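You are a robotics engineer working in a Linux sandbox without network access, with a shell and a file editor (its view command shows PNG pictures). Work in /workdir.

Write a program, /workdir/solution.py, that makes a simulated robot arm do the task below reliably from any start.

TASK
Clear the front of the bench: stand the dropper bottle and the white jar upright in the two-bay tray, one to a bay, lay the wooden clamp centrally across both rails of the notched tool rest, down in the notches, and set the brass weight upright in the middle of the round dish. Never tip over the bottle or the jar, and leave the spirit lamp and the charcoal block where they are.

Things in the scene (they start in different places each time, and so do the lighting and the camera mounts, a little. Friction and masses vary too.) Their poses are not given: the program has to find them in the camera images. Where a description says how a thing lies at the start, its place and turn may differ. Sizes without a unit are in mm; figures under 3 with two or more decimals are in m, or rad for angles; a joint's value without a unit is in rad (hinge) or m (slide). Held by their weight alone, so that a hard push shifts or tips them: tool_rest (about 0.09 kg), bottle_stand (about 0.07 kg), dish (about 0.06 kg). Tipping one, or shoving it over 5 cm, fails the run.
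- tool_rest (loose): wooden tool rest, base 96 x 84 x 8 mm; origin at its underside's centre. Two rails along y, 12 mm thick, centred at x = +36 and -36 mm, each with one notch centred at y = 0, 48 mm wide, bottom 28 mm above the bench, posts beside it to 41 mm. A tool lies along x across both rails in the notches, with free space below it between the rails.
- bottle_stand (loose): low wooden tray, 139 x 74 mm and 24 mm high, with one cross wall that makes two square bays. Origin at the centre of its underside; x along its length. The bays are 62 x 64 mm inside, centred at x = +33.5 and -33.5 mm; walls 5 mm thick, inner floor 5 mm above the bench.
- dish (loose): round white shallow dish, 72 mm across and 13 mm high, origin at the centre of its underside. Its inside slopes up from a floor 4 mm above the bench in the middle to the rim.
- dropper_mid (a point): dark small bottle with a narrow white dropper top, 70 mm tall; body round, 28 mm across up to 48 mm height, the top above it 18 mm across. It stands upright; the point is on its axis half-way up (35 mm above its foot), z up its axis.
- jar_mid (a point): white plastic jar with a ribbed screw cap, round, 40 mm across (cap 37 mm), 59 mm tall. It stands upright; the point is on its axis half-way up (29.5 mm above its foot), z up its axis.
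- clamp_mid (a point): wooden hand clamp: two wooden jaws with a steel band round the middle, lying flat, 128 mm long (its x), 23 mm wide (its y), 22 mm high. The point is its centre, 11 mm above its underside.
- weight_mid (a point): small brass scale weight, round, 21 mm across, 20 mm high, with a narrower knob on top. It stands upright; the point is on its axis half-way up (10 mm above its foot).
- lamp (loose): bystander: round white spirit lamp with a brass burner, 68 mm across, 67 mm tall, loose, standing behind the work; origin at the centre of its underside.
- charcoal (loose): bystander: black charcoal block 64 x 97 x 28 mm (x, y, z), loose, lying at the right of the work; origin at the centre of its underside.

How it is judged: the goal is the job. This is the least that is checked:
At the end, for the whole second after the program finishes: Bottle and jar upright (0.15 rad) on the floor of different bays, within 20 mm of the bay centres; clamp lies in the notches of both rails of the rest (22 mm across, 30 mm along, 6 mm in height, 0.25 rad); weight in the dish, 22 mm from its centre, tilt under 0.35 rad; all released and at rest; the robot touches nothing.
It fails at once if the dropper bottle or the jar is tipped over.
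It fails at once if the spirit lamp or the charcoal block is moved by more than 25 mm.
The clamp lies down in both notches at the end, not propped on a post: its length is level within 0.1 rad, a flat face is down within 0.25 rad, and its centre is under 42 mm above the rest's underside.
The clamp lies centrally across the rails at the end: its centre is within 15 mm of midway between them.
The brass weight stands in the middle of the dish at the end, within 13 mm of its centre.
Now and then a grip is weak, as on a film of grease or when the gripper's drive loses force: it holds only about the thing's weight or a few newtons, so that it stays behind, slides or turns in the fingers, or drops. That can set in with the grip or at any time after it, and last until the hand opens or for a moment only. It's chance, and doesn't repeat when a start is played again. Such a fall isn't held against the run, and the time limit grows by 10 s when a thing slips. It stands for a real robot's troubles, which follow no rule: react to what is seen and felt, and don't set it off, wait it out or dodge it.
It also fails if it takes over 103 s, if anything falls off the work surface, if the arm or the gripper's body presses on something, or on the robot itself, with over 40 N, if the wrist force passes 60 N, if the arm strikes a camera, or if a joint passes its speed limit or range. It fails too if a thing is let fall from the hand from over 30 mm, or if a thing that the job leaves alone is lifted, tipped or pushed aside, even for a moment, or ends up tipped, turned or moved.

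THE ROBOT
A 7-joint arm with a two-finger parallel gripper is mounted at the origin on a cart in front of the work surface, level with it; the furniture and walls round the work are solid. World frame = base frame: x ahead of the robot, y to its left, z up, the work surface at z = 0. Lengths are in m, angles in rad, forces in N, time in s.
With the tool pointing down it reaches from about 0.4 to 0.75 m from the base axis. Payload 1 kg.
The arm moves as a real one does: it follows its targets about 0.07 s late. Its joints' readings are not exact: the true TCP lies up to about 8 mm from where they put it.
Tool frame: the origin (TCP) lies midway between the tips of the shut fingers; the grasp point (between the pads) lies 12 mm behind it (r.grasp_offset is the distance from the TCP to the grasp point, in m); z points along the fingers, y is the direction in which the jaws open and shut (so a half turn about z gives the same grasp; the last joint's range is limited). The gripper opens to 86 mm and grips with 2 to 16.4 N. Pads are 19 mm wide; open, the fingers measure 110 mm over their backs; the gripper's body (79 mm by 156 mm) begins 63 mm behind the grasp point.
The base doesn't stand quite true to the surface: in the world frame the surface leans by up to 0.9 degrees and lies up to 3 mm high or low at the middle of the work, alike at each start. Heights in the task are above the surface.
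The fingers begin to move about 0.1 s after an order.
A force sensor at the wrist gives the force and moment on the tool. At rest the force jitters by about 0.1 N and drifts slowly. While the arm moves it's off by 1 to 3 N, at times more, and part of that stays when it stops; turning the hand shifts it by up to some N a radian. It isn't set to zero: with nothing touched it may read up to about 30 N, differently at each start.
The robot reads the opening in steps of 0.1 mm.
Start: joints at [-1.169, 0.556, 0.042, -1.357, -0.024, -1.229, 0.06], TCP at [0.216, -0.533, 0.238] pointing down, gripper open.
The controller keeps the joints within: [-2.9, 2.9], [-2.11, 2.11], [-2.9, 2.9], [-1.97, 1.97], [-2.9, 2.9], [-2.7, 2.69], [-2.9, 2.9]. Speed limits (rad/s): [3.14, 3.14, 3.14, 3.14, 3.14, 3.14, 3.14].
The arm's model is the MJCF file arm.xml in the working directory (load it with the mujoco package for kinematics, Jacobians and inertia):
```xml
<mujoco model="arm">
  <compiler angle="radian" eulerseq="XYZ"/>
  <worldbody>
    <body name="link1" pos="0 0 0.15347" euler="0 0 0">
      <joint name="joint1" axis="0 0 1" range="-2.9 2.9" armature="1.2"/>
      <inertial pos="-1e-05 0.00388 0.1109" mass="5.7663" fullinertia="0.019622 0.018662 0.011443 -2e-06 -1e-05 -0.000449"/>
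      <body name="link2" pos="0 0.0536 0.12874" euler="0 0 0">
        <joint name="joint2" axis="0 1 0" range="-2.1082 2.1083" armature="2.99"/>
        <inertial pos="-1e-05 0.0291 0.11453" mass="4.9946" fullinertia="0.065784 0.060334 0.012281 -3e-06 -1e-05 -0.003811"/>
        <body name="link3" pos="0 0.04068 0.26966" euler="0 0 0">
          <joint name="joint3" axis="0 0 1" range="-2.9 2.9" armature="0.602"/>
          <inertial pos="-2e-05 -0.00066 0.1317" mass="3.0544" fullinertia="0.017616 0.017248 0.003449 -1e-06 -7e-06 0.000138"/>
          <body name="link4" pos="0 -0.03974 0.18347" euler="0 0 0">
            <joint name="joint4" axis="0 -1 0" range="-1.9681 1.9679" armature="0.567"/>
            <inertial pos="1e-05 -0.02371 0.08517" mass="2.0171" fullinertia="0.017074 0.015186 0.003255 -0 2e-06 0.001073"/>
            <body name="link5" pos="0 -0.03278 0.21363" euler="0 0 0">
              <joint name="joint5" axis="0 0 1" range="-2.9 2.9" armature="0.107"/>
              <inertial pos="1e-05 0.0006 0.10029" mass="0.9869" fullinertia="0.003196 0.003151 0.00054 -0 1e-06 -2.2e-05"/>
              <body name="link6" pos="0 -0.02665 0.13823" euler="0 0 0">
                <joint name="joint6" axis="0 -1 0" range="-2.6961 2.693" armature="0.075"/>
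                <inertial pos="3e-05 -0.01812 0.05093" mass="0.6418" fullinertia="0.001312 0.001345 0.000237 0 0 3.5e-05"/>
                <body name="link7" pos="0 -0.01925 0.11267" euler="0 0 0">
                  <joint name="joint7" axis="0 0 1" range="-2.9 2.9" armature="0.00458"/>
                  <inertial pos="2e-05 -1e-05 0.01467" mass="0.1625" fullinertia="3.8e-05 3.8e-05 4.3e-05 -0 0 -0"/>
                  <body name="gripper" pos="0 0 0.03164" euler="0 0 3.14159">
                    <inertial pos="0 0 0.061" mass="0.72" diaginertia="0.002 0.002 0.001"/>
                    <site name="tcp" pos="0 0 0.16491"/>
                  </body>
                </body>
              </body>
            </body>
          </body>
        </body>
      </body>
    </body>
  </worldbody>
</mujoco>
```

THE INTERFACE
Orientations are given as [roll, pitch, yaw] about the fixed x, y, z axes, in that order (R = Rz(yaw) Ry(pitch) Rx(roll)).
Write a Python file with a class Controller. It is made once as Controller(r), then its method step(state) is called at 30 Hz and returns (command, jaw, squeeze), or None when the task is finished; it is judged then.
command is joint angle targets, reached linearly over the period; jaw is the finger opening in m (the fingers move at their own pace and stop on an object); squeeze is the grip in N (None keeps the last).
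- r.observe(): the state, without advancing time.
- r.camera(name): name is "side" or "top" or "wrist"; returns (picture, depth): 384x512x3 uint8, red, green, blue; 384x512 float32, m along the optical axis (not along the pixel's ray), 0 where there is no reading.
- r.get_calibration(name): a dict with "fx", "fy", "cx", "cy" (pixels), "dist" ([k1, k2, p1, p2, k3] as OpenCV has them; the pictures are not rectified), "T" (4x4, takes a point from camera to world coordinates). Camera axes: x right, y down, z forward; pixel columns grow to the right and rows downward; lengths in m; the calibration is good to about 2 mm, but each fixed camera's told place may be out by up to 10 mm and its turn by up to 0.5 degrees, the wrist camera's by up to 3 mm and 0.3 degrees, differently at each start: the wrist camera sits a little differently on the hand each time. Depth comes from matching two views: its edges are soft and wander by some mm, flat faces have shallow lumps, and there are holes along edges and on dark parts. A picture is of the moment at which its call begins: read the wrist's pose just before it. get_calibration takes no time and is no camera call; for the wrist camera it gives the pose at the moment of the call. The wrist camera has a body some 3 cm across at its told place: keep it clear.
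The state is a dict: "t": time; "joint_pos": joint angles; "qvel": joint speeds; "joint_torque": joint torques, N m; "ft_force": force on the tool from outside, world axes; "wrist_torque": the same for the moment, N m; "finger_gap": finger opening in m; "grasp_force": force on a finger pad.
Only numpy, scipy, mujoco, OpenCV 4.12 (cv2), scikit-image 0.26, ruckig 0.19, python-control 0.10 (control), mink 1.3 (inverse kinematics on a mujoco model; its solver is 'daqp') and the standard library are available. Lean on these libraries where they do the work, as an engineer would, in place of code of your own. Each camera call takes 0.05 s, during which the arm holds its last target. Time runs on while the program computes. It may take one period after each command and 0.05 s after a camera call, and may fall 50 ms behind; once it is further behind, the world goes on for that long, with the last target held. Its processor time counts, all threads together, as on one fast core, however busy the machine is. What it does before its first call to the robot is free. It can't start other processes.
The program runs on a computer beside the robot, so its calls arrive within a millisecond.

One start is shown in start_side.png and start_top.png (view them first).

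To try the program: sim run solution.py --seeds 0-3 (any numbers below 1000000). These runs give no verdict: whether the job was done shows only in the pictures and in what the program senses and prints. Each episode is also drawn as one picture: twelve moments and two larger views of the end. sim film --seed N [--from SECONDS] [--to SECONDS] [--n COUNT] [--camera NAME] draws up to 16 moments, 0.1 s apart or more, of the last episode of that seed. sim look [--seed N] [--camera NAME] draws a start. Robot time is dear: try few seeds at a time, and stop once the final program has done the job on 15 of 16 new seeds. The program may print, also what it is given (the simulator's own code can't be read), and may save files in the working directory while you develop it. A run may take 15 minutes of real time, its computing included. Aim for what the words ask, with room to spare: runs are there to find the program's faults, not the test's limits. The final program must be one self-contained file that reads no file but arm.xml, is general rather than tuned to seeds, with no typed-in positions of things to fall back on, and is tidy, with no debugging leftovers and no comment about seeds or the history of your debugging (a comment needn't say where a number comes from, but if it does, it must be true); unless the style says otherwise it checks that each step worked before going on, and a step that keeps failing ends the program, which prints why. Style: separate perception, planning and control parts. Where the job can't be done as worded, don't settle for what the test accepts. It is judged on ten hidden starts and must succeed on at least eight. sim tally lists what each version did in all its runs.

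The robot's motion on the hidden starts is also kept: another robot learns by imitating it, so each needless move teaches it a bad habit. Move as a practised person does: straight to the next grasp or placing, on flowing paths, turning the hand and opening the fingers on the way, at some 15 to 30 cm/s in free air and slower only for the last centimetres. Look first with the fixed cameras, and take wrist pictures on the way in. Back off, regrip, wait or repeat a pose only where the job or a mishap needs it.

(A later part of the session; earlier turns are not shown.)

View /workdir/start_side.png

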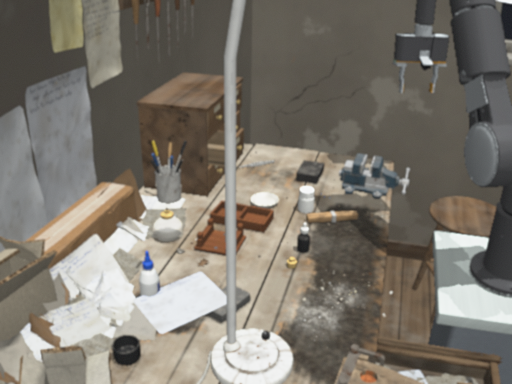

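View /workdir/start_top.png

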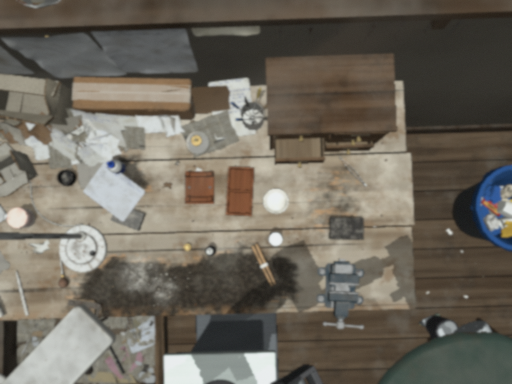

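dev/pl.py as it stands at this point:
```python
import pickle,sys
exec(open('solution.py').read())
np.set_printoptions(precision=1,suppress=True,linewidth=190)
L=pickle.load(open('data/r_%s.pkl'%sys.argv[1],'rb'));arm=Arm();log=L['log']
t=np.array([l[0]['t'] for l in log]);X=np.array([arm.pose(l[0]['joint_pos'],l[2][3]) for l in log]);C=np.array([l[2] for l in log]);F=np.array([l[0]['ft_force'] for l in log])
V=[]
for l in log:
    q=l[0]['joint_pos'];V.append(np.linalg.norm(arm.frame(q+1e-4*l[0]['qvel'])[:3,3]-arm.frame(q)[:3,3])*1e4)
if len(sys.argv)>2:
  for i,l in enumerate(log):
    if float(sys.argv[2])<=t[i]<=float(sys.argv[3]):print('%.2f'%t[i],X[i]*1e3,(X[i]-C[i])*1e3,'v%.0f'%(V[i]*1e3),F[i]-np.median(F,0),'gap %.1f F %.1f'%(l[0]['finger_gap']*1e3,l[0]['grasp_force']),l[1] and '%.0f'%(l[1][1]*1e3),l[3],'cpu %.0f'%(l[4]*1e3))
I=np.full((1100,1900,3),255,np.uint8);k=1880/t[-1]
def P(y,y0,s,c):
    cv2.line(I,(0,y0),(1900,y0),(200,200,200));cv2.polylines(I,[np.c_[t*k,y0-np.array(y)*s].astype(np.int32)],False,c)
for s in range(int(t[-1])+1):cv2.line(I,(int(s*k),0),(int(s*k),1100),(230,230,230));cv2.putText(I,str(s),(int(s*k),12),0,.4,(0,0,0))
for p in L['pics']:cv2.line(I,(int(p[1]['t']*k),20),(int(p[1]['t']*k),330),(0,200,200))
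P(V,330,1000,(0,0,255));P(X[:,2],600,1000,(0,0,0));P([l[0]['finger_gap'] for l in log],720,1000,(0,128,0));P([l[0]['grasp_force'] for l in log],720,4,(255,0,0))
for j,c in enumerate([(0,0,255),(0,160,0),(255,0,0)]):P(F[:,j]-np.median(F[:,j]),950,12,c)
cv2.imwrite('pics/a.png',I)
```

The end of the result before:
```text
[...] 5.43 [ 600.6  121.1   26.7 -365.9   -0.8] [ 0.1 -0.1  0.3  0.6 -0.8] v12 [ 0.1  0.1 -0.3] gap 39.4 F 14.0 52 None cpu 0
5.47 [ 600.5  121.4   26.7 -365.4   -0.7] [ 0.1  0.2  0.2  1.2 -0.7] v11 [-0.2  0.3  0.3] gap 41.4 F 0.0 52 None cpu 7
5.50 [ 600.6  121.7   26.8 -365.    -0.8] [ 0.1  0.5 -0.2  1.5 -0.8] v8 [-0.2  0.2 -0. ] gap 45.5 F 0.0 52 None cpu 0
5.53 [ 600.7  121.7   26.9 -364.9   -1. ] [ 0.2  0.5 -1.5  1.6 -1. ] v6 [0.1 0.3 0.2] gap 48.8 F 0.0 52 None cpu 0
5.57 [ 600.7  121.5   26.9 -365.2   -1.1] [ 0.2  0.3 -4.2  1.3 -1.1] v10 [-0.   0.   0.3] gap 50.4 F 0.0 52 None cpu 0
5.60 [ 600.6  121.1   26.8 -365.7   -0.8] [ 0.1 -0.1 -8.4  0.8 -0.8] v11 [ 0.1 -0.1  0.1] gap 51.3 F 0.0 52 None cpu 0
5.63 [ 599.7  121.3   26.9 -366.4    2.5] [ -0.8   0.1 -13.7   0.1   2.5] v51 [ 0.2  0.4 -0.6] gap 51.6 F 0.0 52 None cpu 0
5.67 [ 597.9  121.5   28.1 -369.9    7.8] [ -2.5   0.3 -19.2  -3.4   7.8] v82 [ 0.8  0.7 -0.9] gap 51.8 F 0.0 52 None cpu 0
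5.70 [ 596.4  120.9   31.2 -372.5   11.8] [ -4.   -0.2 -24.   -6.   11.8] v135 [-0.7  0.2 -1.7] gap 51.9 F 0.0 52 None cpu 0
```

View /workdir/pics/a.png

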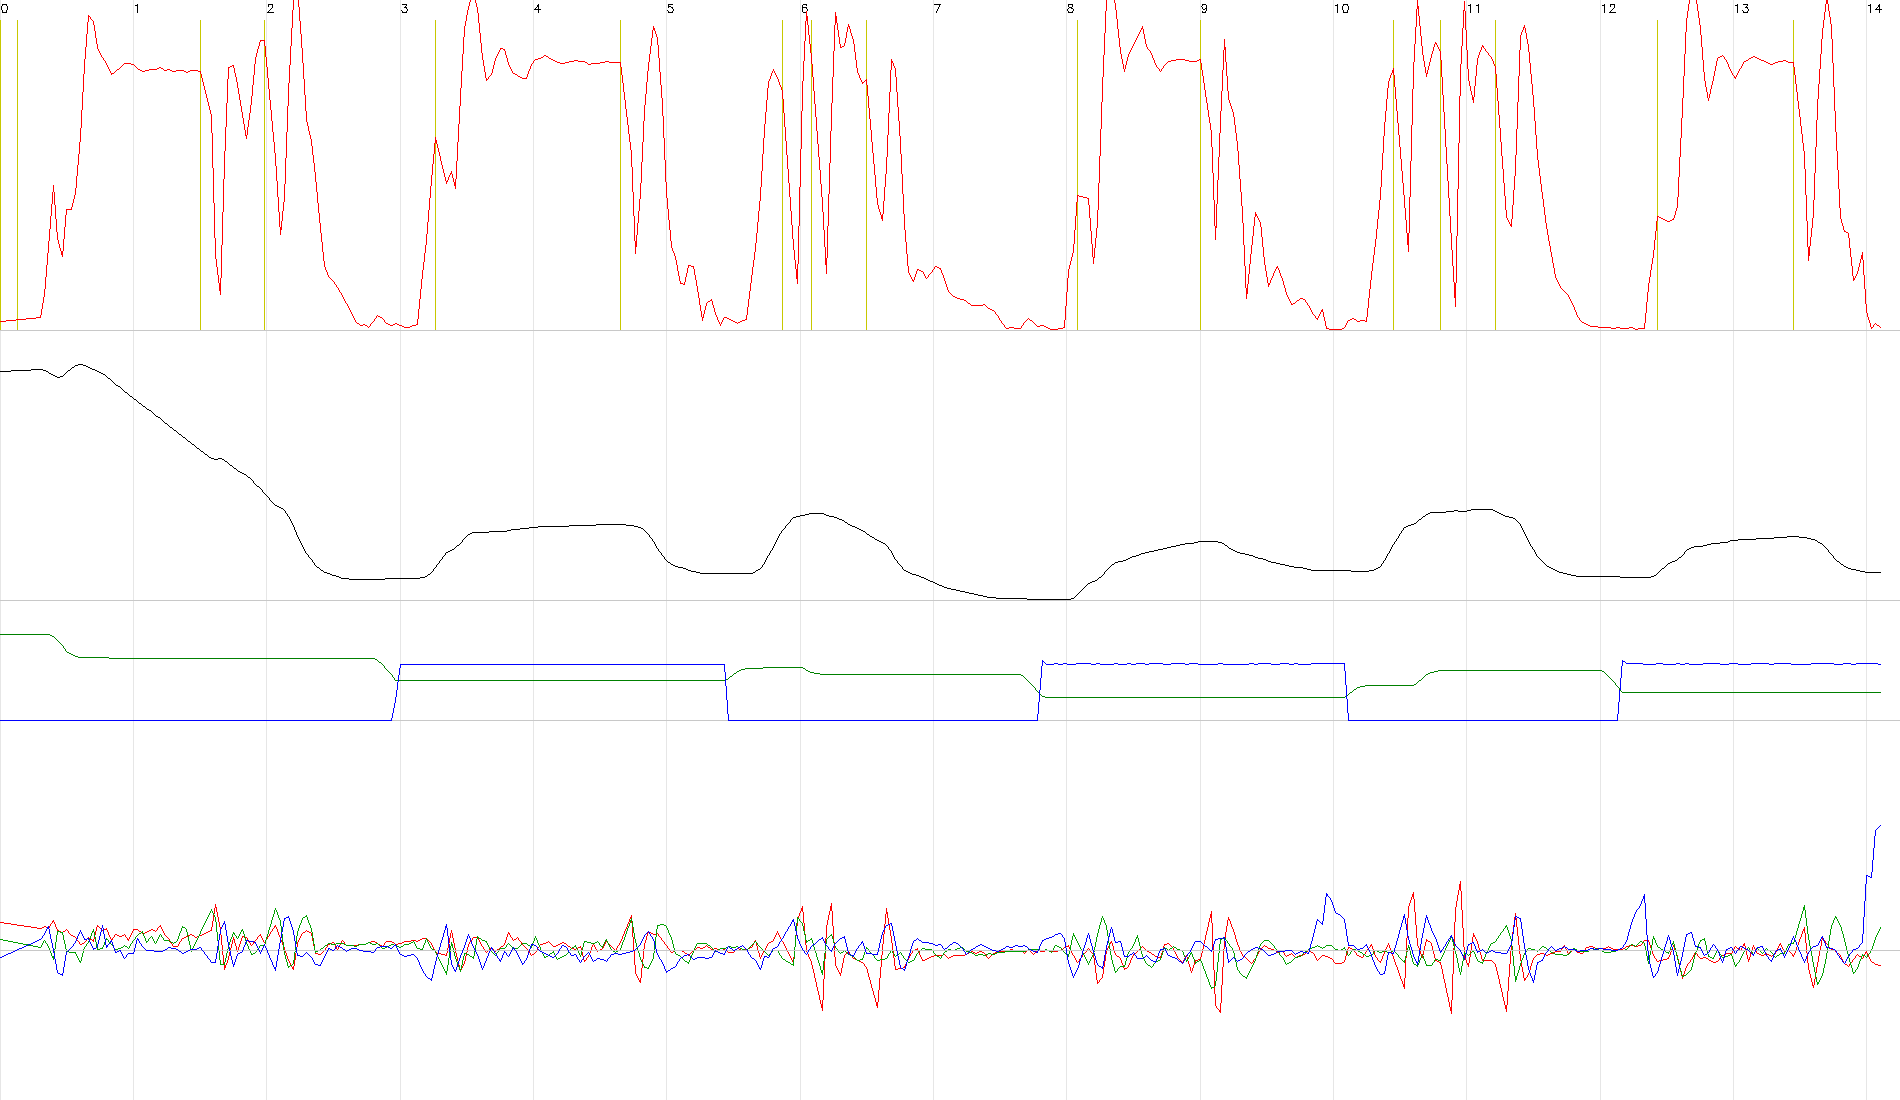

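```bash
cd /workdir; cat > dev/ident.py <<'E'
import pickle,numpy as np
from scipy import signal
from scipy.optimize import least_squares
np.set_printoptions(precision=3,suppress=True,linewidth=190)
def load(i):
    L=pickle.load(open('data/r_%s.pkl'%i,'rb'));log=L['log'][:-1]
    t=np.array([l[0]['t'] for l in log]);q=np.array([l[0]['joint_pos'] for l in log]);c=np.array([l[1][0] for l in log]);v=np.array([l[0]['qvel'] for l in log])
    kt=[0];kc=[q[0]]
    for k in range(len(t)-1):
        kt+=[t[k+1]-1/30+1e-6,t[k+1]];kc+=[kc[-1],c[k]]
    return t,q,v,np.array(kt),np.array(kc)
t,q,v,kt,kc=load(14437074);print(np.unique(np.diff(t).round(3),return_counts=True))
T=np.arange(0,t[-1],.002)
def simu(p,u):
    w,z,dl,tz,tp=p;b,a,_=signal.cont2discrete(([tz*w*w,w*w],np.polymul([1,2*z*w,w*w],[tp,1])),.002,'bilinear')
    return signal.lfilter(b[0],a,np.interp(T-dl,T,u-u[0]))+u[0]
for j in range(7):
    u=np.interp(T,kt,kc[:,j])
    def f(p):
        y=simu(p,u);return np.r_[np.interp(t,T,y)-q[:,j],.03*(np.interp(t,T,np.gradient(y,T))-v[:,j])]
    s=least_squares(f,[30,.5,.03,0.01,.01],bounds=([5,.05,0,0,1e-3],[200,3,.1,.5,.5]));print(j,s.x,s.fun[:len(t)].std()*1e3,s.fun[len(t):].std()/.03)
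E
python dev/ident.py; python dev/pl.py 14437074 6.6 8.0;python dev/pl.py 14437074 11.6 12.5
```

```text
(array([0.033, 0.083, 0.3  ]), array([378,  14,   1]))
0 [24.239  0.279  0.012  0.007  0.043] 2.3713720402128966 0.027603340859223374
1 [5.368 1.473 0.    0.5   0.001] 2.1345476927477214 0.022211814266195607
2 [27.71   0.485  0.022  0.155  0.172] 2.991767810084341 0.02922988208417879
3 [41.076  0.648  0.038  0.306  0.314] 2.3789146874774434 0.029040486257430335
4 [53.237  1.502  0.03   0.021  0.002] 2.5686852546538304 0.036000394480583266
5 [46.38   1.488  0.03   0.033  0.009] 1.388868742051777 0.04278731547490379
6 [46.227  1.281  0.024  0.014  0.001] 1.2165189193783275 0.01140223394408115
6.62 [ 472.8   34.8   57.4 -198.6   -0.5] [ 11.6   2.9  18.8 -34.1  -0.5] v109 [ 0.1 -0.8  1.4] gap 45.0 F 0.0 45 None cpu 1
6.65 [ 472.4   33.6   54.1 -185.1   -8.9] [ 13.1   2.9  21.1 -34.2  -8.9] v163 [ 3.4 -0.7  2. ] gap 45.0 F 0.0 45 None cpu 0
6.68 [ 467.6   33.3   48.4 -172.3   -6.3] [  9.1   3.2  19.7 -33.8  -6.3] v270 [ 0.9 -0.1  2.2] gap 45.0 F 0.0 45 None cpu 0
6.72 [ 462.3   32.6   41.  -160.2   -0.6] [  4.3   2.8  15.3 -30.7  -0.6] v260 [-1.6 -0.6  0.5] gap 45.0 F 0.0 45 None cpu 0
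6.75 [ 459.3   31.7   34.1 -149.6    2.8] [  1.5   2.1  10.5 -24.    2.8] v187 [-1.6 -0.2 -1.5] gap 45.0 F 0.0 45 None cpu 0
6.78 [ 458.2   30.5   29.6 -140.9    3. ] [  0.4   0.9   7.5 -16.1   3. ] v105 [-1.5 -0.7 -1.7] gap 45.0 F 0.0 45 None cpu 0
6.82 [ 458.2   29.3   27.3 -134.1    1.4] [ 0.5 -0.2  6.6 -9.5  1.4] v58 [-0.7 -1.  -0.7] gap 45.0 F 0.0 45 None cpu 1
6.85 [ 458.6   28.9   25.8 -129.    -0.8] [ 1.  -0.6  6.7 -4.5 -0.8] v49 [ 0.  -0.9  0.7] gap 45.0 F 0.0 45 None cpu 0
6.88 [ 459.1   29.4   24.1 -125.3   -2. ] [ 1.5 -0.   7.  -0.9 -2. ] v61 [ 0.1 -0.3  1. ] gap 45.0 F 0.0 45 None cpu 0
6.92 [ 459.2   30.3   22.3 -122.9   -2.1] [ 1.6  0.8  7.2  1.6 -2.1] v59 [-0.9  0.1  0.6] gap 45.0 F 0.0 45 None cpu 0
6.95 [ 459.2   30.8   20.5 -121.5   -2.3] [ 1.6  1.3  7.3  2.9 -2.3] v52 [-0.8  0.   0.6] gap 45.0 F 0.0 45 None cpu 0
6.98 [ 459.2   30.7   18.7 -121.3   -2.8] [ 1.6  1.2  7.1  3.2 -2.8] v57 [-0.5  0.   0.6] gap 45.0 F 0.0 45 None cpu 0
7.02 [ 459.1   30.4   16.8 -121.8   -2.9] [ 1.6  0.9  6.5  2.7 -2.9] v63 [-0.4 -0.4  0.4] gap 45.0 F 0.0 45 None cpu 1
7.05 [ 458.9   30.1   14.7 -122.6   -2.4] [ 1.3  0.6  5.7  1.9 -2.4] v61 [-0.4 -0.7  0.4] gap 45.0 F 0.0 45 None cpu 1
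7.08 [ 458.5   30.    12.8 -123.3   -1.7] [ 1.   0.5  4.9  1.1 -1.7] v51 [-0.4 -0.2  0. ] gap 45.0 F 0.0 45 None cpu 0
7.12 [ 458.4   30.    11.3 -123.6   -1.5] [ 0.8  0.5  4.4  0.8 -1.5] v38 [-0.7  0.1  0.3] gap 45.0 F 0.0 45 None cpu 0
7.15 [ 458.4   30.1   10.1 -123.6   -1.8] [ 0.8  0.6  4.2  0.9 -1.8] v33 [-0.5 -0.1  0.6] gap 45.0 F 0.0 45 None cpu 0
7.18 [ 458.5   30.1    9.1 -123.5   -2. ] [ 0.9  0.7  4.   1.  -2. ] v31 [-0.5  0.1  0.5] gap 45.0 F 0.0 45 None cpu 0
7.22 [ 458.5   30.2    8.  -123.5   -2. ] [ 0.9  0.7  3.7  0.9 -2. ] v31 [-0.4  0.2  0.1] gap 45.0 F 0.0 45 None cpu 0
7.25 [ 458.4   30.1    7.  -123.7   -1.9] [ 0.8  0.6  3.6  0.8 -1.9] v28 [-0.4 -0.2 -0.4] gap 45.0 F 0.0 45 None cpu 0
7.28 [ 458.3   30.     6.1 -123.9   -1.9] [ 0.8  0.5  3.5  0.6 -1.9] v24 [-0.1 -0.2  0.1] gap 45.0 F 0.0 45 None cpu 0
7.32 [ 458.3   29.9    5.3 -124.1   -2. ] [ 0.8  0.4  3.4  0.4 -2. ] v24 [-0.3 -0.4  0.2] gap 45.0 F 0.0 45 None cpu 0
7.35 [ 458.3   29.9    4.5 -124.2   -2.1] [ 0.8  0.4  3.3  0.3 -2.1] v24 [-0.2 -0.4  0.4] gap 45.0 F 0.0 45 None cpu 0
7.38 [ 458.3   29.9    3.7 -124.2   -2. ] [ 0.7  0.4  3.   0.3 -2. ] v25 [-0.3 -0.4  0.3] gap 45.0 F 0.0 45 None cpu 0
7.42 [ 458.3   29.9    2.9 -124.2   -2. ] [ 0.7  0.5  2.5  0.2 -2. ] v22 [-0.7 -0.3  0.1] gap 45.0 F 0.0 45 None cpu 0
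7.45 [ 458.2   30.     2.2 -124.3   -1.8] [ 0.7  0.5  2.   0.2 -1.8] v19 [-0.3 -0.3 -0. ] gap 45.0 F 0.0 45 None cpu 0
7.48 [ 458.2   30.     1.7 -124.4   -1.7] [ 0.6  0.5  1.4  0.1 -1.7] v15 [-0.1 -0.2 -0.1] gap 45.0 F 0.0 45 None cpu 1
7.52 [ 458.1   30.     1.3 -124.5   -1.6] [ 0.6  0.5  1.1 -0.  -1.6] v7 [-0.1 -0.2  0.1] gap 45.0 F 0.0 45 None cpu 0
7.55 [ 458.1   29.9    1.2 -124.5   -1.7] [ 0.6  0.4  1.  -0.1 -1.7] v2 [-0.2 -0.1  0.3] gap 45.0 F 0.0 0 None cpu 0
7.58 [ 458.2   29.9    1.3 -124.5   -1.8] [ 0.6  0.4  1.  -0.  -1.8] v3 [ 0.  -0.2  0.2] gap 45.0 F 0.0 0 None cpu 0
7.62 [ 458.2   29.9    1.3 -124.4   -2. ] [ 0.6  0.4  1.1  0.  -2. ] v1 [-0.1 -0.1  0.4] gap 45.0 F 0.0 0 None cpu 0
7.65 [ 458.2   29.9    1.3 -124.4   -2. ] [ 0.7  0.4  1.1  0.1 -2. ] v2 [-0.1 -0.1  0.3] gap 45.0 F 0.0 0 None cpu 0
7.68 [ 458.2   29.8    1.2 -124.3   -1.8] [ 0.6  0.4  0.9  0.1 -1.8] v7 [-0.3 -0.1  0.4] gap 42.9 F 0.0 0 None cpu 0
7.72 [ 458.    29.8    0.9 -124.4   -1.3] [ 0.4  0.3  0.7  0.1 -1.3] v11 [0.  0.  0.1] gap 38.8 F 0.0 0 None cpu 0
7.75 [ 457.8   29.7    0.7 -124.5   -0.8] [ 0.3  0.2  0.4 -0.  -0.8] v8 [-0.4  0.1 -0.1] gap 33.7 F 0.0 0 None cpu 0
7.78 [ 457.8   29.6    0.6 -124.5   -0.6] [ 0.2  0.1  0.3 -0.  -0.6] v3 [-0.1  0.1 -0.2] gap 28.1 F 0.0 0 None cpu 0
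7.82 [ 457.8   29.6    0.5 -124.4   -0.5] [ 0.2  0.1  0.3  0.1 -0.5] v4 [-0.1 -0.   0.8] gap 23.0 F 14.9 0 None cpu 0
7.85 [ 457.8   29.6    0.5 -124.3   -0.6] [ 0.2  0.1  0.2  0.2 -0.6] v2 [-0.1  0.   1. ] gap 22.9 F 14.0 0 clamp cpu 0
7.88 [ 457.8   29.6    0.5 -124.2   -0.5] [ 0.2  0.1 -0.3  0.2 -0.5] v1 [-0.2 -0.2  1.1] gap 22.9 F 14.0 0 clamp cpu 0
7.92 [ 457.8   29.6    0.5 -124.4   -0.5] [ 0.2  0.2 -1.7  0.1 -0.5] v1 [-0.1  0.4  1.3] gap 22.9 F 14.0 0 clamp cpu 0
7.95 [ 457.8   29.6    0.5 -124.3   -0.5] [ 0.1  0.4 -4.4  0.2 -0.5] v1 [-0.   0.2  1.4] gap 22.9 F 14.0 0 clamp cpu 0
7.98 [ 457.8   29.6    0.5 -124.3   -0.4] [-0.3  1.1 -8.2  0.3 -0.4] v3 [ 0.2 -0.2  1. ] gap 22.9 F 14.0 0 clamp cpu 0
11.60 [ 396.9 -156.5   34.5 -258.7   -2. ] [ 2.6  0.   8.6  3.1 -2. ] v103 [-0.5  0.1 -0.2] gap 50.0 F 0.0 50 None cpu 0
11.63 [ 397.1 -156.5   31.5 -258.    -2.3] [ 2.8  0.   7.   3.8 -2.3] v76 [-0.3 -0.2  0.3] gap 50.0 F 0.0 50 None cpu 0
11.67 [ 397.1 -156.7   29.4 -258.1   -2.9] [ 2.8 -0.2  6.   3.7 -2.9] v53 [-0.1 -0.4 -0. ] gap 50.0 F 0.0 50 None cpu 1
11.70 [ 396.9 -157.    27.9 -258.5   -3.5] [ 2.7 -0.4  5.3  3.3 -3.5] v43 [-0.1 -0.3  0.1] gap 50.0 F 0.0 50 None cpu 0
11.73 [ 396.7 -157.    26.5 -259.    -3.6] [ 2.4 -0.5  4.5  2.8 -3.6] v38 [ 0.4 -0.5  0.3] gap 50.0 F 0.0 50 None cpu 0
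11.77 [ 396.5 -156.9   25.3 -259.3   -3.5] [ 2.2 -0.4  3.7  2.5 -3.5] v34 [-0.3 -0.3  0.1] gap 50.0 F 0.0 50 None cpu 0
11.80 [ 396.3 -156.7   24.4 -259.7   -3.3] [ 2.  -0.2  2.8  2.1 -3.3] v24 [0.1 0.2 0. ] gap 50.0 F 0.0 50 None cpu 1
11.83 [ 396.1 -156.6   23.8 -259.9   -3.3] [ 1.9 -0.1  2.3  1.9 -3.3] v14 [-0.2 -0.  -0.2] gap 50.0 F 0.0 50 None cpu 1
11.87 [ 396.  -156.6   23.4 -260.1   -3.4] [ 1.7 -0.   1.9  1.7 -3.4] v7 [-0.3 -0.1 -0. ] gap 50.0 F 0.0 50 None cpu 0
11.90 [ 395.9 -156.6   23.3 -260.3   -3.5] [ 1.6 -0.   1.8  1.5 -3.5] v6 [ 0.2 -0.1 -0. ] gap 50.0 F 0.0 0 None cpu 0
11.93 [ 395.8 -156.6   23.2 -260.5   -3.5] [ 1.5 -0.   1.7  1.3 -3.5] v4 [ 0.3 -0.   0.1] gap 50.0 F 0.0 0 None cpu 0
11.97 [ 395.7 -156.5   23.2 -260.7   -3.5] [ 1.4 -0.   1.7  1.1 -3.5] v4 [0.1 0.1 0. ] gap 50.0 F 0.0 0 None cpu 0
12.00 [ 395.6 -156.5   23.2 -260.8   -3.5] [ 1.4  0.   1.6  1.  -3.5] v3 [ 0.2 -0.   0.1] gap 50.0 F 0.0 0 None cpu 0
12.03 [ 395.6 -156.5   23.1 -260.9   -3.5] [ 1.3  0.1  1.6  0.9 -3.5] v2 [ 0.2 -0.2  0. ] gap 47.9 F 0.0 0 None cpu 0
12.07 [ 395.5 -156.4   23.1 -261.1   -3.5] [ 1.3  0.1  1.6  0.7 -3.5] v3 [ 0.3 -0.2  0. ] gap 43.9 F 0.0 0 None cpu 0
12.10 [ 395.5 -156.4   23.  -261.2   -3.4] [ 1.2  0.1  1.5  0.6 -3.4] v2 [ 0.1 -0.1 -0. ] gap 38.7 F 0.0 0 None cpu 0
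12.13 [ 395.4 -156.4   23.  -261.2   -3.4] [ 1.2  0.2  1.5  0.6 -3.4] v3 [ 0. -0. -0.] gap 33.2 F 0.0 0 None cpu 0
12.17 [ 395.4 -156.4   23.  -261.3   -3.4] [ 1.1  0.2  1.5  0.5 -3.4] v1 [ 0.  -0.1  0.2] gap 27.8 F 15.0 0 None cpu 0
12.20 [ 395.4 -156.4   23.  -261.4   -3.4] [ 1.1  0.2  1.4  0.4 -3.4] v1 [0.3 0.1 0.7] gap 27.7 F 14.0 0 bottle cpu 1
12.23 [ 395.4 -156.4   23.  -261.3   -3.2] [ 1.1  0.1  0.8  0.5 -3.2] v2 [0.4 0.4 2.2] gap 27.7 F 14.0 0 bottle cpu 0
12.27 [ 395.4 -156.4   22.9 -261.2   -3.1] [ 1.1  0.1 -0.6  0.6 -3.1] v1 [0.3 0.3 3.1] gap 27.7 F 14.0 0 bottle cpu 0
12.30 [ 395.4 -156.4   22.9 -261.1   -3. ] [ 1.  -0.2 -3.1  0.6 -3. ] v1 [0.4 0.7 3.7] gap 27.7 F 14.0 0 bottle cpu 0
12.33 [ 395.4 -156.4   22.9 -261.    -2.9] [ 0.6 -0.9 -6.8  0.4 -2.9] v2 [0.8 0.5 4.6] gap 27.7 F 14.0 0 bottle cpu 0
12.37 [ 395.2 -156.    23.  -261.4   -2. ] [ -0.4  -2.1 -11.   -0.5  -2. ] v44 [ 0.8 -1.1 -0.7] gap 27.7 F 14.0 0 bottle cpu 0
12.40 [ 394.  -154.4   23.7 -263.5    2. ] [ -3.1  -3.2 -15.   -3.6   2. ] v75 [-0.4  1.1 -2.3] gap 27.7 F 14.0 0 bottle cpu 0
12.43 [ 392.7 -154.    26.4 -268.8    4. ] [ -6.7  -7.5 -17.2 -10.5   4. ] v114 [-0.9  0.3 -1.9] gap 27.7 F 14.0 0 bottle cpu 12
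```

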